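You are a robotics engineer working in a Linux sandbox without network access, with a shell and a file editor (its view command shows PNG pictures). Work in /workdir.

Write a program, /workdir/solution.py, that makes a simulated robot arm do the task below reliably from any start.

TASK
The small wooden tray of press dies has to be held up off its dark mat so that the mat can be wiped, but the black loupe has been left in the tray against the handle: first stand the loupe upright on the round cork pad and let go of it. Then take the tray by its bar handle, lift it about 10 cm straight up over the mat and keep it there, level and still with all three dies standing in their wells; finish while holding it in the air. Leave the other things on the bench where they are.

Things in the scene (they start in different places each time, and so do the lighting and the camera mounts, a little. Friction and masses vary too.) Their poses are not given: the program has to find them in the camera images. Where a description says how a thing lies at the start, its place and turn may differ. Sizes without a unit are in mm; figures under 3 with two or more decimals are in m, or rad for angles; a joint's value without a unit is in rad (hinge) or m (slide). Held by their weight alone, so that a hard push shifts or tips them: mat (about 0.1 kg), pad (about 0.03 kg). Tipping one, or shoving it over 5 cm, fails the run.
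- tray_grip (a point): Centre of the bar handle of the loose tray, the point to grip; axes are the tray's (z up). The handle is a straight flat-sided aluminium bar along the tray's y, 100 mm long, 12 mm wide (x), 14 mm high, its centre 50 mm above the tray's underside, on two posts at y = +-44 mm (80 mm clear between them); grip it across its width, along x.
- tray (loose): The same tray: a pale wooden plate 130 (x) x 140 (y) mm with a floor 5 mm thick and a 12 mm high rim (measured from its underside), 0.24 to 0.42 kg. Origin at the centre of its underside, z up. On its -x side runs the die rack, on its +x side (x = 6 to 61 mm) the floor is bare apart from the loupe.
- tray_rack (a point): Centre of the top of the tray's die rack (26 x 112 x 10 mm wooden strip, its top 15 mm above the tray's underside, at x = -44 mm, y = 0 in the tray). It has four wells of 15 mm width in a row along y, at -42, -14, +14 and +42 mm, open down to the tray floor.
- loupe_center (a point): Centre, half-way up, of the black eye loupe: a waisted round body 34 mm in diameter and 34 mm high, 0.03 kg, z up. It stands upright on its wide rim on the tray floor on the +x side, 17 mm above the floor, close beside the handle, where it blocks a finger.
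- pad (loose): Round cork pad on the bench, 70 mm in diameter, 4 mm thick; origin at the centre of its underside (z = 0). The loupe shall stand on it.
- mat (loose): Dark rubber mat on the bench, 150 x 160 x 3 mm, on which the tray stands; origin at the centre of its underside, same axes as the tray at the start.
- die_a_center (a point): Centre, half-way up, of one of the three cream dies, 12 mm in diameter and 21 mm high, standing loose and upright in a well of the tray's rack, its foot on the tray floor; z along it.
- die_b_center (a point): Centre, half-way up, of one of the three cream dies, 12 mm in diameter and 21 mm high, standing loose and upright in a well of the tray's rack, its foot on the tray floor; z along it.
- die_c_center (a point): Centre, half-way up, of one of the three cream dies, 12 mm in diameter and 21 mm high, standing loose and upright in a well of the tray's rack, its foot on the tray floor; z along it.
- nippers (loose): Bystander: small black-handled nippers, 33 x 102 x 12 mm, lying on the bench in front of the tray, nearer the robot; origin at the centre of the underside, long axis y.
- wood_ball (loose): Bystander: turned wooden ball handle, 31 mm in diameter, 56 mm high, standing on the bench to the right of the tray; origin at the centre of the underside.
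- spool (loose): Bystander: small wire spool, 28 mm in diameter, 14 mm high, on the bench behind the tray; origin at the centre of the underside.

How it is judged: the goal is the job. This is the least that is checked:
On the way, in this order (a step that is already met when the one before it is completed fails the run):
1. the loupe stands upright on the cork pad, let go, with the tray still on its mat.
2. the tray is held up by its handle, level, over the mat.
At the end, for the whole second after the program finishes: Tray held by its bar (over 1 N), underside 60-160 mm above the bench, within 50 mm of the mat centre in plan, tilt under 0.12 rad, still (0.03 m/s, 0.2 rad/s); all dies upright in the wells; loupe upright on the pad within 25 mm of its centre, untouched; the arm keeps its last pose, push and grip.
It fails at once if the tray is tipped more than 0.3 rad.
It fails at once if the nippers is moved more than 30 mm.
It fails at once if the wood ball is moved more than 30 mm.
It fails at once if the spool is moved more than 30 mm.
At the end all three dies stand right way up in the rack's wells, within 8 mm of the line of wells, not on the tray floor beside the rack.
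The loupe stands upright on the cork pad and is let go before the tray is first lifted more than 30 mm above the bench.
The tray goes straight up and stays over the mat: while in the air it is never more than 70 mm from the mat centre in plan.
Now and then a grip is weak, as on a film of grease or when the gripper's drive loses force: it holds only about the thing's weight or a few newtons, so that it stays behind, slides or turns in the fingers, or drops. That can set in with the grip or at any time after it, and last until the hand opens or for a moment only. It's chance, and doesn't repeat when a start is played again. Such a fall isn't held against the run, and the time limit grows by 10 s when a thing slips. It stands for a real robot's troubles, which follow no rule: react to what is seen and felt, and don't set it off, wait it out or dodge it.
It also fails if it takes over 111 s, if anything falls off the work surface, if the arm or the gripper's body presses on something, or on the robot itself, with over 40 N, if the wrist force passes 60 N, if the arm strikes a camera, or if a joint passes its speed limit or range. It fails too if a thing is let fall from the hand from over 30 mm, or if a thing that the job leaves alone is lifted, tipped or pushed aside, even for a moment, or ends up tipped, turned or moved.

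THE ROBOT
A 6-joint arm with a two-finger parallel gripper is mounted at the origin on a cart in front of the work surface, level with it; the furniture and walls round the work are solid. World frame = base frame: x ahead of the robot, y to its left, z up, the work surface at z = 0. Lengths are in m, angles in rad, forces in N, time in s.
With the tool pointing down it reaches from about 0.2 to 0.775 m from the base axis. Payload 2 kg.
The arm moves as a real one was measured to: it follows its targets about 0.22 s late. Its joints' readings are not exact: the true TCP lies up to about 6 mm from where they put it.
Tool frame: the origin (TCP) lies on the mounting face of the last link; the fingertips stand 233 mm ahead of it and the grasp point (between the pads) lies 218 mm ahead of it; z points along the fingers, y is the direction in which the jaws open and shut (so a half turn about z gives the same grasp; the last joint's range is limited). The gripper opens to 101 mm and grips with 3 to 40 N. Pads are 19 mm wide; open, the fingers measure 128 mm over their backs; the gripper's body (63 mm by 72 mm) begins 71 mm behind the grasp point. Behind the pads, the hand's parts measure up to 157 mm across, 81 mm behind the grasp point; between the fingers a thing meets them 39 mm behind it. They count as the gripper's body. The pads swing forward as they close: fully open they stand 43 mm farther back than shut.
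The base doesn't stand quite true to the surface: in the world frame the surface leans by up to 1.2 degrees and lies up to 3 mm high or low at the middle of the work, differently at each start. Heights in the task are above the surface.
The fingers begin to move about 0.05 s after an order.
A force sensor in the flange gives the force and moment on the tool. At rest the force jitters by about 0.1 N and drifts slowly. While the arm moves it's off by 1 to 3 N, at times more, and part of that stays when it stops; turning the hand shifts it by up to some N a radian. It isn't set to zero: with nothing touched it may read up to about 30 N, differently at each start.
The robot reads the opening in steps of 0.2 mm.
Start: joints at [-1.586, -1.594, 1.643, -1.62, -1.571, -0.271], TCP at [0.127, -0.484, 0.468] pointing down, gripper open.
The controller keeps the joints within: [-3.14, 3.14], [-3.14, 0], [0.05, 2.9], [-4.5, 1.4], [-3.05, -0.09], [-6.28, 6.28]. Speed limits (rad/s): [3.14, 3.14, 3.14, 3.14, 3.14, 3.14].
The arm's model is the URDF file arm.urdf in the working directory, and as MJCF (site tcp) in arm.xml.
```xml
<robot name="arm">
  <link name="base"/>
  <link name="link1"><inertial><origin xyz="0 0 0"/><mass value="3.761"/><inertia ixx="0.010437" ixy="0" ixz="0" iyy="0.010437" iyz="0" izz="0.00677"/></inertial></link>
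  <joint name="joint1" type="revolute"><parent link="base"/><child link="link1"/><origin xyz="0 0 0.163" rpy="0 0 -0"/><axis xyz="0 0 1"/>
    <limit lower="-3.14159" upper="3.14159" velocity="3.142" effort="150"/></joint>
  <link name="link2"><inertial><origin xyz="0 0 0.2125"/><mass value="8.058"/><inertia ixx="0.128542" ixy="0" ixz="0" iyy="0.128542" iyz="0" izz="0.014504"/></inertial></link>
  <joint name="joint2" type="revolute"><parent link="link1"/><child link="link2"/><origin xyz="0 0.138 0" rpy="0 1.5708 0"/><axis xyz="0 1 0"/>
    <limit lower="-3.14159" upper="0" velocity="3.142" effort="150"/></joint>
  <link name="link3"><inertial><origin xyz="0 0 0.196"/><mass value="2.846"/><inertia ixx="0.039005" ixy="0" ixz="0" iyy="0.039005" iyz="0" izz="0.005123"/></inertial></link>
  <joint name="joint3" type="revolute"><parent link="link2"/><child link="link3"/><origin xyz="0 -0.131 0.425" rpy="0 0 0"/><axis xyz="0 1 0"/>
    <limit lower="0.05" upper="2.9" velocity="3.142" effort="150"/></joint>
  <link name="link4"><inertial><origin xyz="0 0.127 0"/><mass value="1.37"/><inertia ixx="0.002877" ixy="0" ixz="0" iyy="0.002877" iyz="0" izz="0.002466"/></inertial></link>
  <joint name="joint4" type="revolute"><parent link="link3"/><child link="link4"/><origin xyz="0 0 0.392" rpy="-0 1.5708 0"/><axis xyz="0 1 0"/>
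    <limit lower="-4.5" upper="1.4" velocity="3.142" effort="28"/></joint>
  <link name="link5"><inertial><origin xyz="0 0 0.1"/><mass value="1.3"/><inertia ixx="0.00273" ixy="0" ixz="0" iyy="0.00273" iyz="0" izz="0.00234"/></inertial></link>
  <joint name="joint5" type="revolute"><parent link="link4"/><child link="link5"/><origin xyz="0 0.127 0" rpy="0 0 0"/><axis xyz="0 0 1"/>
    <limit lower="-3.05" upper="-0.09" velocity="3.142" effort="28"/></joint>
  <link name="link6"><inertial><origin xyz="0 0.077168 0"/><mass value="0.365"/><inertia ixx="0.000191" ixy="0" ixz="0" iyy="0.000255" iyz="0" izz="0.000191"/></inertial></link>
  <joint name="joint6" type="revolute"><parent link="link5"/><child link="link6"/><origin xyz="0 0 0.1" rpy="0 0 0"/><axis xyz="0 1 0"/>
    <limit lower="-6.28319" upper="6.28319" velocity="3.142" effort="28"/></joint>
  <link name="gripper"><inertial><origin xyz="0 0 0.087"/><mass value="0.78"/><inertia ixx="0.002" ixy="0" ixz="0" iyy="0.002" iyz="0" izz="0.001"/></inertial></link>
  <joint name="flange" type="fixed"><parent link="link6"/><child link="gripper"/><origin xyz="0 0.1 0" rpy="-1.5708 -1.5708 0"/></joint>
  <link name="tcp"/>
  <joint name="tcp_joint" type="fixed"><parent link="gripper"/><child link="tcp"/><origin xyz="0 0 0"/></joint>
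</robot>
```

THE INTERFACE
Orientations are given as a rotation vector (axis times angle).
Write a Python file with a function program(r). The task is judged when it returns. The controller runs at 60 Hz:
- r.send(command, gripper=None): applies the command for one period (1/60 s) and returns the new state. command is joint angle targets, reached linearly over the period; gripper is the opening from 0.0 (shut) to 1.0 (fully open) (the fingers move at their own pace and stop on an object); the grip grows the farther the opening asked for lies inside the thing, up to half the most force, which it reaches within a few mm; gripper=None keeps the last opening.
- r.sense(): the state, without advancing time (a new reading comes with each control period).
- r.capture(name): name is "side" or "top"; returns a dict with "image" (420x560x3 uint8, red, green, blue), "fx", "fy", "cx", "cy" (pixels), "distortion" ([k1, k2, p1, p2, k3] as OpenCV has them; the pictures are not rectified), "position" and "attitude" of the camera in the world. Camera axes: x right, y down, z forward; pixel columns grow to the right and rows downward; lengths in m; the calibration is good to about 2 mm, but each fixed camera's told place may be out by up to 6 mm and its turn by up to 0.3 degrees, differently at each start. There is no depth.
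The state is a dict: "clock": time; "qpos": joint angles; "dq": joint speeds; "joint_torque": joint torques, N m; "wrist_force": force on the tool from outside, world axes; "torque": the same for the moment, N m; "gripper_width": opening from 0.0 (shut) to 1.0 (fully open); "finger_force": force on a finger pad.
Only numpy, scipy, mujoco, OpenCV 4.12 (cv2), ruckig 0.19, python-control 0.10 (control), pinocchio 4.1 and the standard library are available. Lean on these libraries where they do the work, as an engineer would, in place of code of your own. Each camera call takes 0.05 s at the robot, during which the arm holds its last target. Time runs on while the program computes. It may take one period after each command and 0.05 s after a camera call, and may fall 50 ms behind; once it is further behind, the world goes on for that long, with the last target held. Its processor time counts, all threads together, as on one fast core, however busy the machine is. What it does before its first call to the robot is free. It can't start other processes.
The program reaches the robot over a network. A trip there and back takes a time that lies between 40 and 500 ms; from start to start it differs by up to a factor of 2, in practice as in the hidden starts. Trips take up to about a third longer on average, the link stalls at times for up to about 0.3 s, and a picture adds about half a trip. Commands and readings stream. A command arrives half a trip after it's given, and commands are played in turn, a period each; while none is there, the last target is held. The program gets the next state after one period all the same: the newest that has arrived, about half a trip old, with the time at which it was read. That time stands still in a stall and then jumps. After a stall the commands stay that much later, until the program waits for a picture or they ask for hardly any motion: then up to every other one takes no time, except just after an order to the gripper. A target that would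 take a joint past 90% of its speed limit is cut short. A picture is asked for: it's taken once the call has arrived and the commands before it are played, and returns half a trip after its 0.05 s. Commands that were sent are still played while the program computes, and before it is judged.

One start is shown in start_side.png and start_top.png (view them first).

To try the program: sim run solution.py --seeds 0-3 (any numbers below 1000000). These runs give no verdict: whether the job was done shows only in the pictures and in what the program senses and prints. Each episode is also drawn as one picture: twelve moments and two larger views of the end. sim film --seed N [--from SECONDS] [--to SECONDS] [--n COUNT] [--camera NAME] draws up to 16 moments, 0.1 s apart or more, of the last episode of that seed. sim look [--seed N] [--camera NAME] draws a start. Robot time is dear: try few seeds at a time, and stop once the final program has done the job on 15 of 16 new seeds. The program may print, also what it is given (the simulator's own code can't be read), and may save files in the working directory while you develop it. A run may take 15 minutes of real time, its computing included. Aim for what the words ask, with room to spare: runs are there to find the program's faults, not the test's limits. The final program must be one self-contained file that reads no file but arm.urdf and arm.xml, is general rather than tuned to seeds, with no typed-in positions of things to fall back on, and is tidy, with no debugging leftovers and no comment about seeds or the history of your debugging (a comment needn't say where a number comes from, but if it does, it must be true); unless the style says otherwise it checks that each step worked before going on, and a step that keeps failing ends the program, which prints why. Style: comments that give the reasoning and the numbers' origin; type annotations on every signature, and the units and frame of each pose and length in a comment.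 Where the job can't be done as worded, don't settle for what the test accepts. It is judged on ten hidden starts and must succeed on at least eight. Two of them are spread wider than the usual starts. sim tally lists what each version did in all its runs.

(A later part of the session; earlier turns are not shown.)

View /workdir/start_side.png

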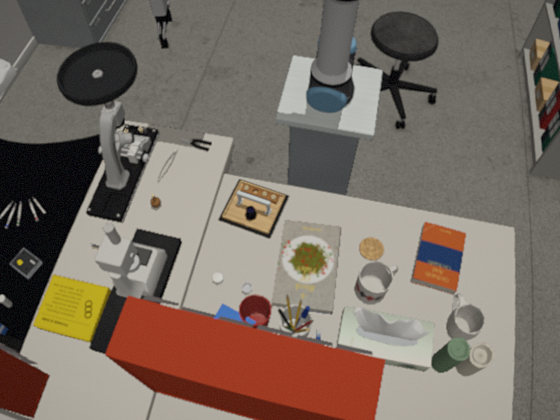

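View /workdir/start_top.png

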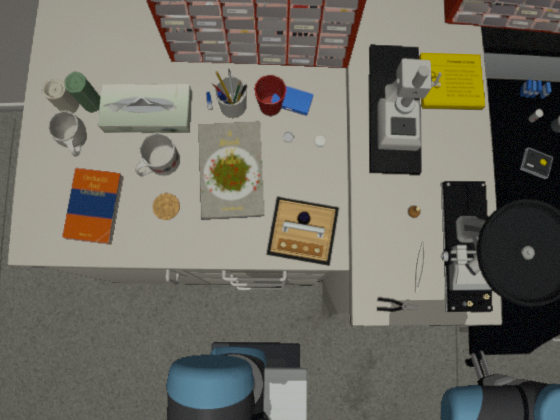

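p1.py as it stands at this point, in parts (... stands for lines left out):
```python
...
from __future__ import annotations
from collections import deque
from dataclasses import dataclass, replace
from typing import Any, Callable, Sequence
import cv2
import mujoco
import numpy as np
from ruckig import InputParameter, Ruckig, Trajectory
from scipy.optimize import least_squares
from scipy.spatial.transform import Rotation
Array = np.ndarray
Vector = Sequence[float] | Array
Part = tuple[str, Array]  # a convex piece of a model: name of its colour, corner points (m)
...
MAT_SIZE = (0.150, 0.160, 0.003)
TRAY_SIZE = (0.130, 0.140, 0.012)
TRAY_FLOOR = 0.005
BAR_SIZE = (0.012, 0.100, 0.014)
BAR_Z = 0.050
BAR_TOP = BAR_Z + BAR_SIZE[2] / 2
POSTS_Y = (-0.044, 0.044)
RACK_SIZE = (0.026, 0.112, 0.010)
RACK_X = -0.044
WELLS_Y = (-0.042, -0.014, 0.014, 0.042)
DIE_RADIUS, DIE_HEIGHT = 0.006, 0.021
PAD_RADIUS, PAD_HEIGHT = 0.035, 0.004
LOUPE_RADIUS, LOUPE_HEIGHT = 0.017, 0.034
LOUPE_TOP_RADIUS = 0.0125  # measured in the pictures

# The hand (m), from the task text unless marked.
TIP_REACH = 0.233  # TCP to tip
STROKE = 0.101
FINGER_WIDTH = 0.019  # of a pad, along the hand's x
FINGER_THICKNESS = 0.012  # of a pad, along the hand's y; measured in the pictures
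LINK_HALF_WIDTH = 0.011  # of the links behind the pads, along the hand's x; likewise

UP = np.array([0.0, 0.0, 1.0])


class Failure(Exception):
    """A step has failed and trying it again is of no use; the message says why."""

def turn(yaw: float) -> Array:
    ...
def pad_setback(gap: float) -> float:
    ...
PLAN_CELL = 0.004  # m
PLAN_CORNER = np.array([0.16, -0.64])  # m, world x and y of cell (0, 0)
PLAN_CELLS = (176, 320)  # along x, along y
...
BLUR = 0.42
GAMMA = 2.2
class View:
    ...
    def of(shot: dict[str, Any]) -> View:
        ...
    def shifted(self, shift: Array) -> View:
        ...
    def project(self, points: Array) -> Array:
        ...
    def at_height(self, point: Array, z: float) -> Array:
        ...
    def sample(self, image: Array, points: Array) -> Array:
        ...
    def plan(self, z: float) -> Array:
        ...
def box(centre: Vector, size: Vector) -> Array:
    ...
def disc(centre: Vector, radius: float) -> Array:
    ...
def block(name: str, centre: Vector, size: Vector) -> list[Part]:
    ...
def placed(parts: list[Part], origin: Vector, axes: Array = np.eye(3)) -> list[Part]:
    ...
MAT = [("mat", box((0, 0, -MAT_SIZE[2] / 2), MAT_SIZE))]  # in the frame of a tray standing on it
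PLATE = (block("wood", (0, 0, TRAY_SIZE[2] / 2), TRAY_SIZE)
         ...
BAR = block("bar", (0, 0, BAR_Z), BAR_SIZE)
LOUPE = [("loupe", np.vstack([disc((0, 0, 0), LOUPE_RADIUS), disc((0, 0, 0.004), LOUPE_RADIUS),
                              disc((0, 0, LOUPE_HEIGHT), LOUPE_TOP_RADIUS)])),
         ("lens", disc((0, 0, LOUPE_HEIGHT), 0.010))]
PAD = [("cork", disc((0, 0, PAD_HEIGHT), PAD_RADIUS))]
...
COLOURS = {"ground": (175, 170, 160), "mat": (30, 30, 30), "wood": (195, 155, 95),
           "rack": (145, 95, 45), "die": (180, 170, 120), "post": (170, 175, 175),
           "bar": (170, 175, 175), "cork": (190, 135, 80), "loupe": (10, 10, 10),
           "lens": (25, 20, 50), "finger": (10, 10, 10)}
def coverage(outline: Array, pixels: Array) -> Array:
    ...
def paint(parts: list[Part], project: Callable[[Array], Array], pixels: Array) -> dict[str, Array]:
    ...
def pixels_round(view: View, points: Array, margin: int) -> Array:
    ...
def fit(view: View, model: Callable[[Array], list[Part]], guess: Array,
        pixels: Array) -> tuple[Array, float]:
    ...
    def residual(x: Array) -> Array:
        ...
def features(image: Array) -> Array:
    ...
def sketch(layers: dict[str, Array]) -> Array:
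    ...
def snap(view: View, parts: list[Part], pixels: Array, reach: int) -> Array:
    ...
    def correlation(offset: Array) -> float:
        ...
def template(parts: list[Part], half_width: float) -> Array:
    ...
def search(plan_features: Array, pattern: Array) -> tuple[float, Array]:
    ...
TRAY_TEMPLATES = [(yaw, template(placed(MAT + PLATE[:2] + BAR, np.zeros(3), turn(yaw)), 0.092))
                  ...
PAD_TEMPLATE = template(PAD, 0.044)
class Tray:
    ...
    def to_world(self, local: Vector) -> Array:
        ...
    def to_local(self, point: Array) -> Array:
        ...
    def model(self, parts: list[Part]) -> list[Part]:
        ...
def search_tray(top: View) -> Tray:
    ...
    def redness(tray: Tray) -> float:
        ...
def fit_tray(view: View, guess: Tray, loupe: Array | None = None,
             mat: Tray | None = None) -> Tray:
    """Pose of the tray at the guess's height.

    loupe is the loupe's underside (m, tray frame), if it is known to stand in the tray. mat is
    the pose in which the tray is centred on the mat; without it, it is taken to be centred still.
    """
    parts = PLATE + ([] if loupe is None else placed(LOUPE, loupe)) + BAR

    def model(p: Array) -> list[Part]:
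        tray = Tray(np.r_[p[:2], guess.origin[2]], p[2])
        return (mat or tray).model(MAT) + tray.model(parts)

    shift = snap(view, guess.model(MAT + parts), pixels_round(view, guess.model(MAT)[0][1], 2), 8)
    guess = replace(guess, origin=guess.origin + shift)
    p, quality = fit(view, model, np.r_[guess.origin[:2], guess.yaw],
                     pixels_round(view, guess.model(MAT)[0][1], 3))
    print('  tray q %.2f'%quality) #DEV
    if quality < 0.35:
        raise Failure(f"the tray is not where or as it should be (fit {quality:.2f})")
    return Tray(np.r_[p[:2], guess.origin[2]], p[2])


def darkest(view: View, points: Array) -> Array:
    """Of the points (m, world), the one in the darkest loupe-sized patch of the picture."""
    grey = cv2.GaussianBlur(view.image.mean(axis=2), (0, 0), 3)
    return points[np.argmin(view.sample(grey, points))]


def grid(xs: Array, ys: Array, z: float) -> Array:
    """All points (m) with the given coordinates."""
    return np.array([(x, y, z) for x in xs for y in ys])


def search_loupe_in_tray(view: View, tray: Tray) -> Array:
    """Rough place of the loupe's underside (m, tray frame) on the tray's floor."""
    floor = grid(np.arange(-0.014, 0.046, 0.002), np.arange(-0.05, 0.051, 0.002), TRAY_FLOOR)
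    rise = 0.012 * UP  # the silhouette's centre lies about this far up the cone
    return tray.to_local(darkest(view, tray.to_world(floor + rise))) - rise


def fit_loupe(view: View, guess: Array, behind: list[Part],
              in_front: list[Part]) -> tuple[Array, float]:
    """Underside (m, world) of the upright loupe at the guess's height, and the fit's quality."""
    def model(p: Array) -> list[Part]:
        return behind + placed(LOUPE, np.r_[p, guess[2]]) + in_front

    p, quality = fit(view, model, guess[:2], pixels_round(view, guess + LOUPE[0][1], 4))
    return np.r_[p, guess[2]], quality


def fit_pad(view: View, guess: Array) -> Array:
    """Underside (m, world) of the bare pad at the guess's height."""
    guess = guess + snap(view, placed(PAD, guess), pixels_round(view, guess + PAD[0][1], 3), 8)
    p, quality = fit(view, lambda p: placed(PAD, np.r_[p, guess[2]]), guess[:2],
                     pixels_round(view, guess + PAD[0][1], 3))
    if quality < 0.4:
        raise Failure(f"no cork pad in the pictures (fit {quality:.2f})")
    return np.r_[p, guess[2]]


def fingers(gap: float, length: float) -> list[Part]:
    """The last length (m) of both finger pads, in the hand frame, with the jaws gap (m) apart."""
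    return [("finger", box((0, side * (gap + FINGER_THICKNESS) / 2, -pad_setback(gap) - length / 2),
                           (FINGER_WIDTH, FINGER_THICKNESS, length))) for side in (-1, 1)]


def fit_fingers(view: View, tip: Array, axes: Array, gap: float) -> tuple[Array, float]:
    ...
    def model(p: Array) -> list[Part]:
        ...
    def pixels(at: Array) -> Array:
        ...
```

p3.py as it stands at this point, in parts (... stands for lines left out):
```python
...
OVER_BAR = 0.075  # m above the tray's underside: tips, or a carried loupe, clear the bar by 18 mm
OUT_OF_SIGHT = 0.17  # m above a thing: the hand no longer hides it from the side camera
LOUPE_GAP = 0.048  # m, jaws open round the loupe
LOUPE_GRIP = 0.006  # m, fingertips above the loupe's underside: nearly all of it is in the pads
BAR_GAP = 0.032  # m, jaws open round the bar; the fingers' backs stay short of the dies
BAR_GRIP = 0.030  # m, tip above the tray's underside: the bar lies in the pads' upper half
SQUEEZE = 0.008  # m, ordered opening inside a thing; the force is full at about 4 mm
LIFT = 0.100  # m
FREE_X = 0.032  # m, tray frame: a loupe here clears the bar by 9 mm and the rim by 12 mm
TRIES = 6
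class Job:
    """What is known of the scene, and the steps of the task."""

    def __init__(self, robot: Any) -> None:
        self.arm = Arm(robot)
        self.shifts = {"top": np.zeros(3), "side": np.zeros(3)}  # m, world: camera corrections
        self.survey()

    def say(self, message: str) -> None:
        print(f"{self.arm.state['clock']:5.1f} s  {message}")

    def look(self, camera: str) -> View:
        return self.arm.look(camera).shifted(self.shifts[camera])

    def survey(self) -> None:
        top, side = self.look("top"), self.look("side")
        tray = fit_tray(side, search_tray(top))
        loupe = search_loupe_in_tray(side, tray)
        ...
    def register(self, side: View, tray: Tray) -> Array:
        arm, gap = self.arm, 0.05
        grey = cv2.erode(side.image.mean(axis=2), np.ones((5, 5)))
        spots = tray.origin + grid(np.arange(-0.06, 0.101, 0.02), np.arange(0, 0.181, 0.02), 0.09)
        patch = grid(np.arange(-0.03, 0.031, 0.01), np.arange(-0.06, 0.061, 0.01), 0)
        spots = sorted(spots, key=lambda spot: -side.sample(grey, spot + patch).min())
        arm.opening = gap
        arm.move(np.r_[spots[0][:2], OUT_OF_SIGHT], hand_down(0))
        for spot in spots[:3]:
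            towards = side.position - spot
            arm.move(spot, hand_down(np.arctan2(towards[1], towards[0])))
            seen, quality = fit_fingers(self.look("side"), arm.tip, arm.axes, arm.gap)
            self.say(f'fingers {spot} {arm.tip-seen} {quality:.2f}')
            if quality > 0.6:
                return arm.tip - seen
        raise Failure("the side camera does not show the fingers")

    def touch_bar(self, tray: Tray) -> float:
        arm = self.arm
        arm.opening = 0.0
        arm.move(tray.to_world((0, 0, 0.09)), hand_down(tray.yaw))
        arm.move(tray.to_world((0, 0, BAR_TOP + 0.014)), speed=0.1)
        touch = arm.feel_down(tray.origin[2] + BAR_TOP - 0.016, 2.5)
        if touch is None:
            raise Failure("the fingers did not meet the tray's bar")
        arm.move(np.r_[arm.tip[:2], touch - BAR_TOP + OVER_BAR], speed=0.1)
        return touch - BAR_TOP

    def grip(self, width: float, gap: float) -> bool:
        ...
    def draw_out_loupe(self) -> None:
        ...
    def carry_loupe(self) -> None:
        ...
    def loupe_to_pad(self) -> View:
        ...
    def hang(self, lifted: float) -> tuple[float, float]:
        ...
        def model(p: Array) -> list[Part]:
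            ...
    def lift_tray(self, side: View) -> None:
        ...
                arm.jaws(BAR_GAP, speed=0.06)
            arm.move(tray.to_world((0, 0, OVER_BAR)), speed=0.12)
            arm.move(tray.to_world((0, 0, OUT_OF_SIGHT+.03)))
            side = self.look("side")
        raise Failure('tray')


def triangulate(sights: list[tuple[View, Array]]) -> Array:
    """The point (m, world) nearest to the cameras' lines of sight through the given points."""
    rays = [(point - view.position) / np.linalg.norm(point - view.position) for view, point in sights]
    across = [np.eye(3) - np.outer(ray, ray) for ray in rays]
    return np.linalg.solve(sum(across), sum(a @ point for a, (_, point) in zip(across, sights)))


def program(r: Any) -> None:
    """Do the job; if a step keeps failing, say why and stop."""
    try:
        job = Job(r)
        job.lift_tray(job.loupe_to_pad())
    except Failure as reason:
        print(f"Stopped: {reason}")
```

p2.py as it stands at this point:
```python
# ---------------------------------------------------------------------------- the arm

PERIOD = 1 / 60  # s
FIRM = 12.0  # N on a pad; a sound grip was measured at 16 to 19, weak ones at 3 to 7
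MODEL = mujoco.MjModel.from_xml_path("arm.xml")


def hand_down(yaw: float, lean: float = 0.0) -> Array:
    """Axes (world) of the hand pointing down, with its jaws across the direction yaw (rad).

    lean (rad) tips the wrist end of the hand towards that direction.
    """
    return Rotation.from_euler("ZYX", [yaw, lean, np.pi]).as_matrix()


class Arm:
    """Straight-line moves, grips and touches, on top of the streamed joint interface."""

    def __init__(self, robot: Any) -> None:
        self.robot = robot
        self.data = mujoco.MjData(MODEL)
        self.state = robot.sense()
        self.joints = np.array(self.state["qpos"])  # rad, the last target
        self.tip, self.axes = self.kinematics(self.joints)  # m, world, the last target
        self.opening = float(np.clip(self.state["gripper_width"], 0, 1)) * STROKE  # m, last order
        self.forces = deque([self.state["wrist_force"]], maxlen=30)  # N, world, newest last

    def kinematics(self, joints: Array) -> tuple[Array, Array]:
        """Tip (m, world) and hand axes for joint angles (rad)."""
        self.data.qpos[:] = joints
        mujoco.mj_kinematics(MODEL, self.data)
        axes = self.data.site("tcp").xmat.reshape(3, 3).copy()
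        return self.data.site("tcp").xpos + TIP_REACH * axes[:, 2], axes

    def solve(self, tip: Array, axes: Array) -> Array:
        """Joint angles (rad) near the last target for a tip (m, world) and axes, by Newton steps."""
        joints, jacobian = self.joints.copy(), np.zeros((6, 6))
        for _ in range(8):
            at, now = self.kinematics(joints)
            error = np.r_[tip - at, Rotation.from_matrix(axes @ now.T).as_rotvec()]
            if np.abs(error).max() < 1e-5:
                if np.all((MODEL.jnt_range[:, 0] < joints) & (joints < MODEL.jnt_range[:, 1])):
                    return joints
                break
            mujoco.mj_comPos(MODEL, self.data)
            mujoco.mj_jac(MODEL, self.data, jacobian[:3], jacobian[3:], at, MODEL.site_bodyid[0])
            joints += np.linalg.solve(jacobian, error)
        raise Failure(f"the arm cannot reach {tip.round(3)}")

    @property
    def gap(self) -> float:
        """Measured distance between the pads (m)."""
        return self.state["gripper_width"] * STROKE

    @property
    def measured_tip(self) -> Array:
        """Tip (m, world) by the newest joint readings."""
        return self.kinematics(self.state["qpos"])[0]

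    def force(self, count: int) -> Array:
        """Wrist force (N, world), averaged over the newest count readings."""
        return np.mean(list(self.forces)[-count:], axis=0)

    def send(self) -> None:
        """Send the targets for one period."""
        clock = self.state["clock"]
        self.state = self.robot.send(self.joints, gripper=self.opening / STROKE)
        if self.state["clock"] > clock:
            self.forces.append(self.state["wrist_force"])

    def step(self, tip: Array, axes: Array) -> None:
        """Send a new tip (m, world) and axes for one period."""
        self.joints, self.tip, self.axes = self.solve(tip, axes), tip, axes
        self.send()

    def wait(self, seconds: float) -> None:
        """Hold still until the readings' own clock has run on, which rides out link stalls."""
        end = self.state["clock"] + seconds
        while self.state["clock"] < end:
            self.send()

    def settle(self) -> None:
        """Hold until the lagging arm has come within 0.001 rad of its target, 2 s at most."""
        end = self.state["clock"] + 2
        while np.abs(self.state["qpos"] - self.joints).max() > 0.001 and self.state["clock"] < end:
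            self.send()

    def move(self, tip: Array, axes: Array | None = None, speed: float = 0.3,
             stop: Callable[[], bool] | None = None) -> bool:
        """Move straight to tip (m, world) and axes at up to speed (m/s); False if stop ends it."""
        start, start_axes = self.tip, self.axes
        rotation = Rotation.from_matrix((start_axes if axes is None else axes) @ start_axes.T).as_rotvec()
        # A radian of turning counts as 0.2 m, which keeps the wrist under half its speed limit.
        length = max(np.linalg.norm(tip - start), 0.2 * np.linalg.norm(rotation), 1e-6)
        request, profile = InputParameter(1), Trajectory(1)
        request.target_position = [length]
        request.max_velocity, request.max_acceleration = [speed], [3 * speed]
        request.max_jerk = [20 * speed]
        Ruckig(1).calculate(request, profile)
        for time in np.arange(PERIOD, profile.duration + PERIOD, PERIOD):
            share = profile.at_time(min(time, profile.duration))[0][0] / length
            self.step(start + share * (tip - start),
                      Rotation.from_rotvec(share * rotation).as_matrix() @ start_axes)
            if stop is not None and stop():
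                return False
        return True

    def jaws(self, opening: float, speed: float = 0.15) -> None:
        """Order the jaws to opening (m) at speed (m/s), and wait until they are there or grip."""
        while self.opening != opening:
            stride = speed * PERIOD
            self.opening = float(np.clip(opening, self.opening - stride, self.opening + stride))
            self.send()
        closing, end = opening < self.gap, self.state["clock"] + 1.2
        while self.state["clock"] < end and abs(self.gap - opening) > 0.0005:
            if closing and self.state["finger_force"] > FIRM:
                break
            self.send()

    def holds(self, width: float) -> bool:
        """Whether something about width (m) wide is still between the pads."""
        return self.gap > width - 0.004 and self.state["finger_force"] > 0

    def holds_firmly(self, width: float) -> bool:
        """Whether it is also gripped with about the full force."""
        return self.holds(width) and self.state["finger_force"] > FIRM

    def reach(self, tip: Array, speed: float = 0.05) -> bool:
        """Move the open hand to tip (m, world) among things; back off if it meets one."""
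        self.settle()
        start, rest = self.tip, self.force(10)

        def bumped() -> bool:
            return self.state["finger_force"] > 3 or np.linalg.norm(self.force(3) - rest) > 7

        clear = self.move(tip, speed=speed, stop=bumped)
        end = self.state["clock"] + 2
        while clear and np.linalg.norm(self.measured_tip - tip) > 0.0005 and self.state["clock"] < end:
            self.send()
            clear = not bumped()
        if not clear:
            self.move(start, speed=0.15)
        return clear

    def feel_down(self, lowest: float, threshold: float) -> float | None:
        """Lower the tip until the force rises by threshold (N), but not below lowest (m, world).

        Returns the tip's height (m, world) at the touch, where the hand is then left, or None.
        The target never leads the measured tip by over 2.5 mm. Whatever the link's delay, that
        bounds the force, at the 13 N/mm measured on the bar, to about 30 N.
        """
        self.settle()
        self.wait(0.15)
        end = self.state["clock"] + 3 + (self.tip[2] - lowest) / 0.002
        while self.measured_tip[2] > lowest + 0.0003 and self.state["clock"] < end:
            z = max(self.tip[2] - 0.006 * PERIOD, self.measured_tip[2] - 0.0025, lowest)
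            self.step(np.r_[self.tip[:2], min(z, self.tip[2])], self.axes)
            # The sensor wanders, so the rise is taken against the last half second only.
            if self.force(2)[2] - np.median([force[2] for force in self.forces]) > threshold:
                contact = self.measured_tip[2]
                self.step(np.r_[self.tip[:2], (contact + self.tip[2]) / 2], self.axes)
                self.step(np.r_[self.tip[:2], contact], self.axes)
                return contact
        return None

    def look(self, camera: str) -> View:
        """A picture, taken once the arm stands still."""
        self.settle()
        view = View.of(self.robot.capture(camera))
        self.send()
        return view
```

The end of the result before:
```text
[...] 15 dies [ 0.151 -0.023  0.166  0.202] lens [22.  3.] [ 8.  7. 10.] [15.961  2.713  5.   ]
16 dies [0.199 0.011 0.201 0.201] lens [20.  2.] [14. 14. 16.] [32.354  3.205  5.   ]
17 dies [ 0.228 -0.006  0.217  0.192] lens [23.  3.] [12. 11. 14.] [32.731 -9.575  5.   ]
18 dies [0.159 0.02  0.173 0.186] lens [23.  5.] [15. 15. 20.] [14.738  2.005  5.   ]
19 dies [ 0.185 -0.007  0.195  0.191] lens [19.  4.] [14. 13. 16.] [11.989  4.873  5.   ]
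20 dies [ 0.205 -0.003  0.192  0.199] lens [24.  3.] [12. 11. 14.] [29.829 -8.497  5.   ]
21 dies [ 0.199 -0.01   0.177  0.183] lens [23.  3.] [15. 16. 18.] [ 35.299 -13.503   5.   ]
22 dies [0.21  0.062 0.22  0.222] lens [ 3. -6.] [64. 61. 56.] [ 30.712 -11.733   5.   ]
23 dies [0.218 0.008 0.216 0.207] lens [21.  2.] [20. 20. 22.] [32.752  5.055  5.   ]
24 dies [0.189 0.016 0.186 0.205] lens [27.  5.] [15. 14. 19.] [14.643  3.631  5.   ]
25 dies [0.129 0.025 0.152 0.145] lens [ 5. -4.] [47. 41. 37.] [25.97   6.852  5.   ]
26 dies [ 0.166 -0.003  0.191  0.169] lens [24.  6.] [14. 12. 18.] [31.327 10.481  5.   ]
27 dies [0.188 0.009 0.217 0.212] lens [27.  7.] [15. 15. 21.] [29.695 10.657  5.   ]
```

```bash
cd /workdir; python - <<'E'
s=open('p1.py').read()
s=s.replace("    print('  tray q %.2f'%quality) #DEV\n","")
a=s.index("def fit_loupe");b=s.index("def fit_pad")
s=s[:a]+'''def fit_loupe(view: View, guess: Array, behind: list[Part], in_front: list[Part]) -> Array:
    """Underside (m, world) of an upright loupe at the guess's height, among other parts."""
    def model(p: Array) -> list[Part]:
        return behind + placed(LOUPE, np.r_[p, guess[2]]) + in_front

    p, _ = fit(view, model, guess[:2], pixels_round(view, guess + LOUPE[0][1], 4))
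    return np.r_[p, guess[2]]


def loupe_stands(side: View, base: Array) -> bool:
    """Whether the side picture shows the loupe upright with its underside at base (m, world).

    It has to be dark against its surroundings, with its blue lens on top. In sample pictures,
    hazy ones included, the lens was bluer than the foot by 7 to 23 levels.
    """
    image = cv2.GaussianBlur(side.image, (0, 0), 1.2)
    foot, middle, lens = side.sample(image, base + np.outer([0.004, 0.015, LOUPE_HEIGHT], UP))
    around = np.median(side.sample(image, disc(base + 0.012 * UP, 0.03)), axis=0)
    print('   stands',middle[0]/around[0],(lens - foot) @ (0, -1, 1)) #DEV
    return bool(middle[0] < 0.6 * around[0] and (lens - foot) @ (0, -1, 1) > 3)


def count_dies(side: View, tray: Tray) -> int:
    """How many wells show a die's top.

    Shadows hardly change green over red. In sample pictures it exceeded the rack's by 0.13 or
    more on a die, and by 0.06 at most over an empty well.
    """
    image = cv2.GaussianBlur(side.image, (0, 0), 0.8)
    paleness = image[..., 1] / (image[..., 0] + 1)
    rack_top, die_top = TRAY_FLOOR + RACK_SIZE[2], TRAY_FLOOR + DIE_HEIGHT
    rack = np.median(side.sample(paleness, tray.to_world(grid([RACK_X], (-0.028, 0, 0.028), rack_top))))
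    play = grid((-0.0015, 0, 0.0015), (-0.0015, 0, 0.0015), 0)  # of a die in its well
    return sum(side.sample(paleness, tray.to_world(play + (RACK_X, y, die_top))).max() > rack + 0.085
               for y in WELLS_Y)


def fit_hanging_tray(side: View, tray: Tray, mat: Tray) -> tuple[float, float]:
    """How far a held tray hangs below the given pose (m), and its roll about the grip (rad)."""
    def model(p: Array) -> list[Part]:
        sag, roll, along_bar = p
        axes = turn(tray.yaw) @ Rotation.from_rotvec((roll, 0, 0)).as_matrix()
        grip = tray.to_world((0, along_bar, BAR_Z - sag))
        return mat.model(MAT) + placed(PLATE + BAR, grip - BAR_Z * axes[:, 2], axes)

    # The hand hides the middle of the tray: leave out a hull round its pads, links and body.
    hand = np.vstack([box((0, 0, 0.03), (0.04, 0.022, 0)), box((0, 0, 0.07), (0.085, 0.03, 0)),
                      box((0, 0, 0.2), (0.1, 0.08, 0))])
    area = pixels_round(side, tray.to_world(box((0, 0, 0), (0.14, 0.15, 0.03))), 1)
    pixels = area[coverage(side.project(tray.to_world(hand)), area) < 0.01]
    p, _ = max((fit(side, model, np.array([sag, 0, 0]), pixels) for sag in (0, 0.018)),
               key=lambda result: result[1])
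    return p[0], p[1]


'''+s[b:]
s=s.replace('''def grid(xs: Array, ys: Array, z: float)''','''def grid(xs: Vector, ys: Vector, z: float)''')
s=s.replace('''def darkest(view: View, points: Array) -> Array:
    """Of the points (m, world), the one in the darkest loupe-sized patch of the picture."""
    grey = cv2.GaussianBlur(view.image.mean(axis=2), (0, 0), 3)
    return points[np.argmin(view.sample(grey, points))]
''','''def darkest_place(view: View, bases: Array) -> Array:
    """Of some places for the loupe's underside (m, world), the one where it would look darkest."""
    grey = cv2.GaussianBlur(view.image.mean(axis=2), (0, 0), 3)
    # The silhouette's centre lies below half height, since the loupe is wider at its foot.
    return bases[np.argmin(view.sample(grey, bases + 0.012 * UP))]
''')
s=s.replace('''    rise = 0.012 * UP  # the silhouette's centre lies about this far up the cone
    return tray.to_local(darkest(view, tray.to_world(floor + rise))) - rise
''','''    return tray.to_local(darkest_place(view, tray.to_world(floor)))
''')
s=s.replace('''    return [("finger", box((0, side * (gap + FINGER_THICKNESS) / 2, -pad_setback(gap) - length / 2),
''','''    middle = -pad_setback(gap) - FINGER_ROUNDING - length / 2
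    return [("finger", box((0, side * (gap + FINGER_THICKNESS) / 2, middle),
''')
s=s.replace('''LINK_HALF_WIDTH = 0.011  # of the links behind the pads, along the hand's x; likewise
''','''FINGER_BACK = 0.0135  # from a pad's face to the finger's back
# A pad looks this much shorter than a square block would; found by comparing where the
# pictures put the bar with where the closing pads first touch it.
FINGER_ROUNDING = 0.0025
''')
s=s.rstrip()+'''


def triangulate(sights: list[tuple[View, Array]]) -> Array:
    """The point nearest to the cameras' lines of sight through the given points (m, world)."""
    rays = [point - view.position for view, point in sights]
    across = [np.eye(3) - np.outer(ray, ray) / (ray @ ray) for ray in rays]
    return np.linalg.solve(sum(across), sum(a @ point for a, (_, point) in zip(across, sights)))


'''
open('p1.py','w').write(s)
s=open('p2.py').read()
s=s.replace('return self.gap > width - 0.004 and self.state["finger_force"] > 0','return self.gap > width - 0.004')
s=s.replace('''over 2.5 mm. Whatever the link's delay, that
        bounds the force, at the 13 N/mm measured on the bar, to about 30 N.''','''over 1.7 mm. Whatever the link's delay, that
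        bounds the force, at the 13 to 16 N/mm measured on the bar, to about 27 N.''').replace("- 0.0025, lowest","- 0.0017, lowest").replace("lowest) / 0.002","lowest) / 0.0015")
s=s.replace("def feel_down(self, lowest: float, threshold: float)","def feel_down(self, lowest: float)").replace("until the force rises by threshold (N), but","until it meets something, but").replace("> threshold:","> TOUCH:").replace("MODEL = mujoco","TOUCH = 2.5  # N, rise of the wrist force that counts as contact in a slow descent\nMODEL = mujoco")
s=s.replace('''        """Straight-line''','''        """Straight-line''')
s=s.replace('''        self.opening = float(np.clip(self.state''','''        self.home = self.tip, self.axes  # the start pose, clear of both cameras' view of the bench
        self.opening = float(np.clip(self.state''')
s=s.replace('''    def jaws(''','''    def move_to_height(self, z: float, speed: float = 0.3) -> None:
        """Move the tip straight up or down to z (m, world) at up to speed (m/s)."""
        self.move(np.r_[self.tip[:2], z], speed=speed)

    def jaws(''')
s=s.replace('''        closing, end = opening < self.gap, self.state["clock"] + 1.2
''','''        closing, end = opening < self.gap, self.state["clock"] + 1.5
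''')
s=s.replace('''    def reach(self, tip: Array, speed: float = 0.05) -> bool:
        """Move the open hand to tip (m, world) among things; back off if it meets one."""''','''    def grip(self, width: float) -> bool:
        """Close on a thing width (m) wide; if the grip is weak or empty, open and close again."""
        opening = self.opening
        for _ in range(3):
            self.jaws(width - SQUEEZE, speed=0.04)
            self.wait(0.2)  # for the force to level off
            if self.holds_firmly(width):
                return True
            self.say(f"poor grip: {self.state['finger_force']:.0f} N at {1000 * self.gap:.0f} mm")
            self.jaws(opening)
        return False

    def reach(self, tip: Array) -> bool:
        """Move the open hand to tip (m, world) among things; back off if it meets one."""''')
s=s.replace("clear = self.move(tip, speed=speed, stop=bumped)","clear = self.move(tip, speed=0.05, stop=bumped)")
s=s.replace('''        if not clear:
''','''        if not clear:
            self.say("the fingers met something on the way in")
''')
s=s.replace('''    def kinematics(''','''    def say(self, message: str) -> None:
        """Print a line of the run's log."""
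        print(f"{self.state['clock']:5.1f} s  {message}")

    def kinematics(''')
s=s.replace("MODEL = mujoco","SQUEEZE = 0.008  # m, how far inside a thing the jaws are ordered; enough for the full force\nMODEL = mujoco")
open('p2.py','w').write(s)
E
cat > p3.py <<'E'
# ---------------------------------------------------------------------------- the job

# Heights of the tip (m) above the tray's underside.
OVER_BAR = 0.075  # the fingers clear the bar by 18 mm, and a carried loupe by some 15 mm
OUT_OF_SIGHT = 0.18  # the hand hides nothing below it from the side camera
BAR_GRIP = 0.030  # the bar lies high in the 30 mm long pads, with the most room to slide
LIFT = 0.100  # m
# Openings (m) for going in.
LOUPE_GAP = 0.048  # 7 mm to spare on each side
BAR_GAP = 0.032  # 10 mm to spare on each side, and the fingers' backs stay short of the dies
LOUPE_WIDTH = 2 * LOUPE_RADIUS
# Places along the tray's x (m). The links behind the pads are 22 mm wide in the pictures, so an
# upright hand clears the bar by 4 mm at UPRIGHT_X. At FREE_X the loupe clears it by 9 mm.
UPRIGHT_X = 0.021
FREE_X = 0.032
TRIES = 5


class Job:
    """What is known of the scene (m, world), and the steps of the task."""

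    def __init__(self, robot: Any) -> None:
        """Find the tray, the loupe and the pad, and tie their places to the arm's own readings."""
        self.arm = Arm(robot)
        self.shifts = {"top": np.zeros(3), "side": np.zeros(3)}  # corrections of the cameras' places
        top, side = self.look("top"), self.look("side")

        tray = fit_tray(side, search_tray(top))
        loupe = search_loupe_in_tray(side, tray)
        tray, top_tray = fit_tray(side, tray, loupe), fit_tray(top, tray, loupe)
        # Measured against the tray in the same picture, the loupe's place is free of camera error.
        loupe = np.mean([t.to_local(fit_loupe(view, t.to_world(loupe), t.model(PLATE), t.model(BAR)))
                         for view, t in ((side, tray), (top, top_tray))], axis=0)
        top_pad = fit_pad(top, np.r_[search(features(top.plan(PAD_HEIGHT)), PAD_TEMPLATE)[1], 0])
        side_pad = fit_pad(side, top_pad)

        # The fingers fix the side camera across its line of sight, and the touch fixes the tray
        # along it. The top camera, which the wrist keeps from seeing the fingers, is then
        # brought to agree on the tray.
        side_shift = self.register_side_camera(side, tray)
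        side = side.shifted(side_shift)
        tray = Tray(tray.origin + side_shift, (tray.yaw + top_tray.yaw) / 2)
        tray = replace(tray, origin=side.at_height(tray.origin, self.feel_tray_height(tray)))
        top_shift = tray.origin - top.at_height(top_tray.origin, tray.origin[2])

        self.shifts = {"top": top_shift, "side": side_shift}
        self.first_top = top.shifted(top_shift)
        self.tray = tray
        self.mat = tray  # the tray's pose when centred on the mat
        self.loupe = tray.to_world(loupe)  # its underside
        self.pad = triangulate([(self.first_top, top_pad + top_shift), (side, side_pad + side_shift)])
        self.arm.say(f"tray at {tray.origin.round(3)}, turned {tray.yaw:.2f}; loupe in it at "
                     f"{loupe.round(3)}; pad at {self.pad.round(3)}")
        print(self.shifts) #DEV

    def look(self, camera: str) -> View:
        """A picture, with the camera's place corrected as far as known."""
        return self.arm.look(camera).shifted(self.shifts[camera])

    def register_side_camera(self, side: View, tray: Tray) -> Array:
        """Shift (m, world) of the side camera that puts the fingers where the arm says they are."""
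        arm = self.arm
        # Show the black pads near the tray, where the errors are the same as at the work,
        # against the ground that is brightest all over.
        spots = tray.origin + grid(np.arange(-0.06, 0.061, 0.02), np.arange(0.06, 0.201, 0.02), 0.09)
        patch = grid(np.arange(-0.03, 0.031, 0.01), np.arange(-0.06, 0.061, 0.01), 0)
        grey = cv2.erode(side.image.mean(axis=2), np.ones((5, 5)))
        spots = sorted(spots, key=lambda spot: -side.sample(grey, spot + patch).min())
        arm.opening = LOUPE_GAP
        arm.move(np.r_[spots[0][:2], OUT_OF_SIGHT], hand_down(0))
        for spot in spots[:TRIES]:
            to_camera = side.position - spot
            arm.move(spot, hand_down(np.arctan2(to_camera[1], to_camera[0])))
            seen, quality = fit_fingers(self.look("side"), arm.tip, arm.axes, arm.gap)
            print('   fingers',quality) #DEV
            if quality > 0.7:
                return arm.tip - seen
        raise Failure("the side camera does not show the fingers")

    def feel_tray_height(self, tray: Tray) -> float:
        """Height (m, world) of the tray's underside, from touching its bar with shut fingers."""
        arm = self.arm
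        doubt = 0.015  # m: 3 mm of bench height, 6 mm from its lean and 6 mm of arm error
        arm.opening = 0.0
        arm.move(tray.to_world((0, 0, OVER_BAR + doubt)), hand_down(tray.yaw))
        arm.move(tray.to_world((0, 0, BAR_TOP + doubt)), speed=0.1)
        touch = arm.feel_down(tray.origin[2] + BAR_TOP - doubt)
        if touch is None:
            raise Failure("the fingers did not meet the tray's bar")
        arm.move_to_height(touch - BAR_TOP + OVER_BAR, speed=0.1)
        return touch - BAR_TOP

    # ---- the loupe

    def loupe_to_pad(self) -> View:
        """Stand the loupe on the pad; returns the side picture that shows it there."""
        for _ in range(TRIES):
            x, y, _ = self.tray.to_local(self.loupe)
            if abs(x) < UPRIGHT_X - 0.002 and abs(y) < POSTS_Y[1]:
                self.draw_out_loupe()
            elif (hold := self.pick_loupe()) is not None:
                self.place_loupe(hold)
            self.arm.move_to_height(self.tray.origin[2] + OUT_OF_SIGHT)
            side = self.find_loupe()
            # Within 15 mm of the centre, the whole foot is on the cork.
            if (off_centre := np.linalg.norm((self.loupe - self.pad)[:2])) < 0.015:
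                self.arm.say(f"the loupe stands on the pad, {1000 * off_centre:.0f} mm off centre")
                return side
            self.arm.say(f"the loupe stands at {self.tray.to_local(self.loupe).round(3)} in the tray frame")
        raise Failure(f"the loupe is not on the pad after {TRIES} tries")

    def draw_out_loupe(self) -> None:
        """Slide a loupe that is partly under the bar out to the bare floor, and let go of it."""
        arm, tray = self.arm, self.tray
        x, y, _ = tray.to_local(self.loupe)
        # Leaning 15 degrees away from the bar, the links clear it by 3.5 mm with the pads' inner
        # corner at x = 4 mm. A finger that is in line with a post has to stay outside that too.
        lean, gap = np.radians(15), 0.044
        by_post = abs(y) + gap / 2 + FINGER_BACK > POSTS_Y[1] - 0.006
        corner = max(x - 0.006, 0.0075 if by_post else 0.004)
        axes = hand_down(tray.yaw, lean)
        along = axes[:, 2]
        pad_ends = tray.to_world((corner + FINGER_WIDTH / 2 * np.cos(lean), y, TRAY_FLOOR + 0.008))
        tip = pad_ends + pad_setback(LOUPE_WIDTH) * along
        arm.opening = gap
        arm.move(tip - OVER_BAR * along, axes)
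        if arm.reach(tip):
            if arm.grip(LOUPE_WIDTH):
                arm.move(tip + turn(tray.yaw) @ (FREE_X - x, 0, 0.001), speed=0.04)
                arm.settle()
                arm.jaws(gap)
            arm.move(arm.tip - OVER_BAR * along, speed=0.15)
        arm.move(tray.to_world((FREE_X, y, OVER_BAR + 0.02)), hand_down(tray.yaw))

    def pick_loupe(self) -> Array | None:
        """Grip the loupe; returns the tip less its underside (m, hand frame), or None."""
        arm, tray = self.arm, self.tray
        x, y, _ = tray.to_local(self.loupe)
        in_tray = abs(x) < TRAY_SIZE[0] / 2 and abs(y) < TRAY_SIZE[1] / 2
        # In the tray the jaws open along the bar; outside it, along the tray's near side.
        away = self.loupe - tray.origin
        yaw = tray.yaw if in_tray else (np.arctan2(away[1], away[0]) + np.pi / 2) % np.pi - np.pi / 2
        # With the fingertips 6 mm above its underside, the pads span the loupe's centre of mass.
        tip = self.loupe + (0.006 - pad_setback(LOUPE_WIDTH)) * UP
        if in_tray and x > 0:
            tip = tip + turn(tray.yaw) @ (max(UPRIGHT_X - x, 0), 0, 0)
        arm.opening = LOUPE_GAP
        arm.move(np.r_[tip[:2], arm.tip[2]], hand_down(yaw))
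        arm.move_to_height(max(tray.origin[2] + OVER_BAR, tip[2] + 0.05))
        if in_tray and 0 < x < 0.045 and abs(y) < 0.025:  # the fingers come down on bare floor
            if not arm.reach(tip):
                return None
        else:
            # Where it has fallen, a rim or some other thing may be under a finger: feel the way,
            # and leave room for the pads' swing as they close.
            if not arm.reach(tip + 0.02 * UP):
                return None
            if (touch := arm.feel_down(tip[2] + 0.003)) is not None:
                arm.move_to_height(touch + 0.005, speed=0.05)
            arm.settle()
        return (arm.tip - self.loupe) @ arm.axes if arm.grip(LOUPE_WIDTH) else None

    def place_loupe(self, hold: Array) -> None:
        """Carry the gripped loupe to the pad and let go; hold is as pick_loupe returns it."""
        arm, tray = self.arm, self.tray

        def lost() -> bool:
            return not arm.holds(LOUPE_WIDTH)

        # Beside the bar, the first 2 mm of the rise go with a step away from it.
        x, y, _ = tray.to_local(self.loupe)
        beside_bar = 0 < x < FREE_X and abs(y) < BAR_SIZE[1] / 2 + LOUPE_RADIUS
        off = arm.tip + turn(tray.yaw) @ (FREE_X - x if beside_bar else 0, 0, 0.002)
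        height = max(tray.origin[2] + OVER_BAR, off[2] + 0.02)
        axes = hand_down(0)
        seat = self.pad + PAD_HEIGHT * UP + axes @ hold  # the tip, with the loupe on the pad
        if (arm.move(off, speed=0.05, stop=lost)
                and arm.move(np.r_[off[:2], height], speed=0.12, stop=lost)
                and arm.move(np.r_[seat[:2], height], axes, speed=0.25, stop=lost)
                and arm.move(seat + 0.03 * UP, speed=0.1, stop=lost)):
            # A loupe that has slid down unnoticed meets the pad early. With the grip eased to
            # about half, it then slides back up instead of loading the wrist.
            arm.opening = LOUPE_WIDTH - 0.0019
            # The two cameras give the pad's height to about 3 mm.
            arm.move(seat + 0.008 * UP, speed=0.04)
            touch = arm.feel_down(seat[2] - 0.012)
            print('   touch',touch and touch-seat[2],arm.state['finger_force'],arm.gap) #DEV
            arm.settle()
            arm.jaws(LOUPE_GAP, speed=0.06)
            arm.move_to_height(seat[2] + 0.05, speed=0.12)
        else:
            arm.say("the loupe has slipped out of the fingers")

    def find_loupe(self) -> View:
        """Update the loupe's place from a new side picture, which is returned."""
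        side = self.look("side")
        if (base := self.loupe_on_pad_or_tray(side)) is None:
            # Take the arm and its shadow away, and use both cameras.
            arm = self.arm
            back = arm.tip, arm.axes
            arm.move(*arm.home, speed=0.35)
            top, side = self.look("top"), self.look("side")
            if (base := self.loupe_on_pad_or_tray(side)) is None:
                base = self.fallen_loupe(top, side)
            arm.move(*back, speed=0.35)
        self.loupe = base
        return side

    def loupe_on_pad_or_tray(self, side: View) -> Array | None:
        """The loupe's underside (m, world), if it stands on the pad or on the tray's floor."""
        tray, steps = self.tray, np.arange(-0.03, 0.031, 0.002)
        guess = darkest_place(side, self.pad + grid(steps, steps, PAD_HEIGHT))
        base = fit_loupe(side, guess, placed(PAD, self.pad), [])
        if np.linalg.norm((base - self.pad)[:2]) < PAD_RADIUS and loupe_stands(side, base):
            return base
        guess = tray.to_world(search_loupe_in_tray(side, tray))
        base = fit_loupe(side, guess, self.mat.model(MAT) + tray.model(PLATE), tray.model(BAR))
        return base if loupe_stands(side, base) else None

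    def fallen_loupe(self, top: View, side: View) -> Array:
        """The loupe's underside (m, world), wherever the bench has turned dark since the start."""
        z = (self.pad[2] + self.tray.origin[2]) / 2
        darkening = (self.first_top.plan(z + 0.02) - top.plan(z + 0.02)).mean(axis=2)
        cell = cv2.minMaxLoc(cv2.GaussianBlur(darkening, (0, 0), 0.008 / PLAN_CELL))[3]
        seen = fit_loupe(top, np.r_[PLAN_CORNER + PLAN_CELL * np.array(cell), z], [], [])
        # It may stand on something, so its height has to come from the second camera.
        sight_line = np.array([top.at_height(seen, z + dz) for dz in np.arange(-0.01, 0.05, 0.002)])
        base = triangulate([(top, seen), (side, fit_loupe(side, darkest_place(side, sight_line), [], []))])
        if not loupe_stands(side, base):
            raise Failure("the loupe has fallen over or out of sight, and cannot be stood up again")
        return base

    # ---- the tray

    def lift_tray(self, side: View) -> None:
        """Lift the tray and keep hold of it; side is a picture that shows it whole."""
        arm = self.arm
        self.check_tray(side, None)
        at_bar = False
        for _ in range(TRIES):
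            tip = self.tray.to_world((0, 0, BAR_GRIP))
            if not at_bar:
                arm.opening = BAR_GAP
                arm.move(self.tray.to_world((0, 0, OVER_BAR + 0.04)), hand_down(self.tray.yaw + np.pi / 2))
                arm.move_to_height(self.tray.origin[2] + OVER_BAR, speed=0.15)
            at_bar = arm.reach(tip)
            if at_bar:
                arm.wait(0.2)
                unloaded = arm.force(10)[2]
                if arm.grip(BAR_SIZE[0]):
                    if self.raise_tray(unloaded):
                        arm.say("holding the tray over the mat")
                        return
                    at_bar = self.set_tray_down()
            if not at_bar:
                arm.move_to_height(self.tray.origin[2] + OUT_OF_SIGHT + 0.02)
                self.check_tray(self.look("side"), self.mat)
        raise Failure(f"no lasting grip on the tray in {TRIES} tries")

    def check_tray(self, side: View, mat: Tray | None) -> None:
        """Update the tray's pose and make sure of the dies; mat is as for fit_tray."""
        for _ in range(3):
            self.tray = fit_tray(side, self.tray, mat=mat)
            if count_dies(side, self.tray) >= 3:
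                print('   tray',self.tray) #DEV
                return
            side = self.look("side")
        raise Failure("a die is out of its well")

    def raise_tray(self, unloaded: float) -> bool:
        """Lift the gripped tray; False if it slips. unloaded is the wrist's z force (N) before."""
        arm, start = self.arm, self.arm.tip

        def weak() -> bool:
            return not arm.holds_firmly(BAR_SIZE[0])

        # Ease it off the mat and see that the hand bears it: it weighs 2.4 N or more.
        if arm.move(start + 0.006 * UP, speed=0.015, stop=weak):
            arm.settle()
            arm.wait(0.2)
            weight = unloaded - arm.force(10)[2]
            print('   weight',weight) #DEV
            if weight > 1.2 and not weak() and arm.move(start + LIFT * UP, speed=0.08, stop=weak):
                # A slide on greasy pads does not show in their force, only in the picture, which
                # gives the sag to about 7 mm and the roll to about 0.04 rad.
                sag, roll = self.hang()
                print('   hang',sag,roll) #DEV
                if sag < 0.015 and abs(roll) < 0.1 and not weak():
                    return True
        arm.say(f"the grip on the tray is failing: {arm.state['finger_force']:.0f} N at "
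                f"{1000 * arm.gap:.0f} mm, {1000 * (arm.tip - start)[2]:.0f} mm up")
        return False

    def hang(self) -> tuple[float, float]:
        """How far the held tray has slid down the pads (m), and how it has rolled (rad)."""
        held = replace(self.tray, origin=self.arm.tip - BAR_GRIP * UP)
        return fit_hanging_tray(self.look("side"), held, self.mat)

    def set_tray_down(self) -> bool:
        """Put the tray back on the mat and open; False if it has already left the fingers."""
        arm, seat = self.arm, self.tray.origin[2] + BAR_GRIP
        # Go down quickly, so that a fall is short, but only as far as shut fingers could go
        # without striking the bar of a tray that has dropped.
        arm.move_to_height(min(arm.tip[2], self.tray.origin[2] + BAR_TOP + 0.004), speed=0.2)
        arm.settle()
        if arm.tip[2] > seat + 0.012 and arm.holds(BAR_SIZE[0]):
            sag = max(self.hang()[0], 0)
            if arm.holds(BAR_SIZE[0]):
                arm.move_to_height(min(arm.tip[2], seat + sag + 0.006), speed=0.08)
        held = arm.holds(BAR_SIZE[0])
        if held:
            arm.feel_down(seat)
            arm.settle()
        arm.jaws(BAR_GAP, speed=0.06)
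        return held


def program(r: Any) -> None:
    """Do the job; if a step keeps failing, say why and stop."""
    try:
        job = Job(r)
        job.lift_tray(job.loupe_to_pad())
    except Failure as reason:
        print(f"Stopped: {reason}")
E
cat p1.py p2.py p3.py devwrap.py > dev.py; time sim run dev.py --seeds 28-33
```

```text
seed 28: ran (45.46 s, 0.65 s of it while the program computed)
  peaks (forces smoothed over 0.04 s; joint_speed as a share of its limit): {'wrist_N': 23.37, 'joint_speed': 0.54}
  printed:
    /workdir/data/r_1799219384182936702.pkl
       fingers 0.8983591207568314
     14.5 s  tray at [ 0.533 -0.181  0.01 ], turned -0.37; loupe in it at [0.029 0.001 0.005]; pad at [ 0.454 -0.025  0.002]
    {'top': array([ 0.0056, -0.0084,  0.    ]), 'side': array([ 0.0016, -0.0062,  0.    ])}
       touch 0.00371078458781046 18.701900839805603 0.03372678571428572
       stands 0.1381115 23.58216094970703
     32.1 s  the loupe stands on the pad, 0 mm off centre
       tray Tray(origin=array([ 0.5338, -0.1808,  0.0099]), yaw=np.float64(-0.37400039472403335))
       weight 2.605853132570994
       hang 0.005324496208677587 0.033109339326618414
     43.7 s  holding the tray over the mat
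seed 29: ran (42.93 s, 1.24 s of it while the program computed)
  peaks (forces smoothed over 0.04 s; joint_speed as a share of its limit): {'wrist_N': 25.39, 'joint_speed': 0.56}
  printed:
    /workdir/data/r_1799219384463743706.pkl
       fingers 0.8731602340166638
     13.1 s  tray at [ 0.477 -0.214  0.01 ], turned -0.19; loupe in it at [ 0.034 -0.002  0.005]; pad at [ 0.447  0.134 -0.004]
    {'top': array([ 0.007 , -0.0028,  0.    ]), 'side': array([ 0.0007, -0.0061,  0.    ])}
       touch 0.003722947080005216 18.763897930184612 0.03372678571428572
       stands 0.45567632 5.28021240234375
     29.9 s  the loupe stands on the pad, 3 mm off centre
       tray Tray(origin=array([ 0.4772, -0.2143,  0.0103]), yaw=np.float64(-0.19403663901554746))
       weight 4.121191198869364
       hang -0.001197216555065328 0.0535069910729129
     41.1 s  holding the tray over the mat
seed 30: ran (59.26 s, 0.98 s of it while the program computed)
  peaks (forces smoothed over 0.04 s; joint_speed as a share of its limit): {'wrist_N': 18.9, 'joint_speed': 0.58}
  printed:
    /workdir/data/r_1799219383990650752.pkl
       fingers 0.8628688195645943
     14.2 s  tray at [ 0.599 -0.281  0.009], turned 0.42; loupe in it at [0.017 0.005 0.005]; pad at [ 0.528  0.143 -0.002]
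    {'top': array([ 0.0112, -0.0004,  0.    ]), 'side': array([-0.0002, -0.0025,  0.    ])}
       stands 0.77178544 6.934989929199219
       stands 0.1396884 19.147539138793945
     26.0 s  the loupe stands at [0.031 0.006 0.005] in the tray frame
       touch 0.002482647079816238 18.537706939848704 0.03372678571428572
       stands 0.17796431 20.312026977539062
     45.3 s  the loupe stands on the pad, 3 mm off centre
       tray Tray(origin=array([ 0.5991, -0.2811,  0.0093]), yaw=np.float64(0.41138884408610377))
       weight 4.091984668756714
       hang 0.010270450316316015 -0.012669189388368252
     57.4 s  holding the tray over the mat
seed 31: ran (43.11 s, 1.09 s of it while the program computed)
  peaks (forces smoothed over 0.04 s; joint_speed as a share of its limit): {'wrist_N': 22.65, 'joint_speed': 0.47}
  printed:
    /workdir/data/r_1799219384011657188.pkl
       fingers 0.8317822336787731
     13.3 s  tray at [ 0.562 -0.321  0.008], turned -0.18; loupe in it at [ 0.029 -0.006  0.005]; pad at [0.484 0.083 0.006]
    {'top': array([-0.0014, -0.0053,  0.    ]), 'side': array([0.0078, 0.0021, 0.    ])}
       touch -0.0008006554428701459 18.767818808555603 0.03372678571428572
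       stands 0.14633444 18.983997344970703
     30.8 s  the loupe stands on the pad, 3 mm off centre
       tray Tray(origin=array([ 0.5622, -0.3205,  0.0076]), yaw=np.float64(-0.17659040342304022))
       weight 3.146350872759954
       hang 0.007153357467449606 0.01647316785556252
     41.5 s  holding the tray over the mat
seed 32: ran (45.72 s, 0.76 s of it while the program computed)
  peaks (forces smoothed over 0.04 s; joint_speed as a share of its limit): {'wrist_N': 24.85, 'joint_speed': 0.52}
  printed:
    /workdir/data/r_1799219493152378328.pkl
       fingers 0.8716727852286732
     13.4 s  tray at [ 0.485 -0.209  0.008], turned -0.14; loupe in it at [ 0.031 -0.018  0.005]; pad at [0.518 0.192 0.005]
    {'top': array([ 0.0039, -0.0118,  0.    ]), 'side': array([ 0.0008, -0.0067,  0.    ])}
       touch 0.00037768355332158145 19.28078144788742 0.03372678571428572
       stands 0.42144886 8.487220764160156
     32.8 s  the loupe stands on the pad, 3 mm off centre
       tray Tray(origin=array([ 0.4849, -0.2093,  0.0082]), yaw=np.float64(-0.1399511774600264))
       weight 3.266567250682349
       hang 0.002002924299443043 0.07766372400513655
     44.1 s  holding the tray over the mat
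seed 33: ran (51.73 s, 0.71 s of it while the program computed)
  peaks (forces smoothed over 0.04 s; joint_speed as a share of its limit): {'wrist_N': 23.39, 'joint_speed': 0.52}
  printed:
    /workdir/data/r_1799219499273783969.pkl
       fingers 0.8783428998624876
     13.2 s  tray at [ 0.619 -0.2    0.006], turned -0.01; loupe in it at [0.009 0.011 0.005]; pad at [ 0.456 -0.015  0.002]
    {'top': array([ 0.0046, -0.0007,  0.    ]), 'side': array([ 0.0037, -0.0031,  0.    ])}
       stands 0.8529502 -9.000137329101562
       stands 0.38679212 10.490306854248047
     23.6 s  the loupe stands at [0.031 0.013 0.005] in the tray frame
       touch 0.0021888440950268533 18.81418615579605 0.03372678571428572
       stands 0.37176377 13.099380493164062
     40.0 s  the loupe stands on the pad, 0 mm off centre
       tray Tray(origin=array([ 0.6194, -0.1999,  0.0055]), yaw=np.float64(-0.005458906735280378))
       weight 3.910491850625489
       hang 0.0039760623329858635 -0.01967692906041041
     50.1 s  holding the tray over the mat
seed 28 drawn, picture: /workdir/pics/film_41_28.png
seed 29 drawn, picture: /workdir/pics/film_41_29.png
seed 30 drawn, picture: /workdir/pics/film_41_30.png
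seed 31 drawn, picture: /workdir/pics/film_41_31.png
seed 32 drawn, picture: /workdir/pics/film_41_32.png
seed 33 drawn, picture: /workdir/pics/film_41_33.png
6 run

real	4m43.626s
user	0m0.062s
sys	0m0.037s
```

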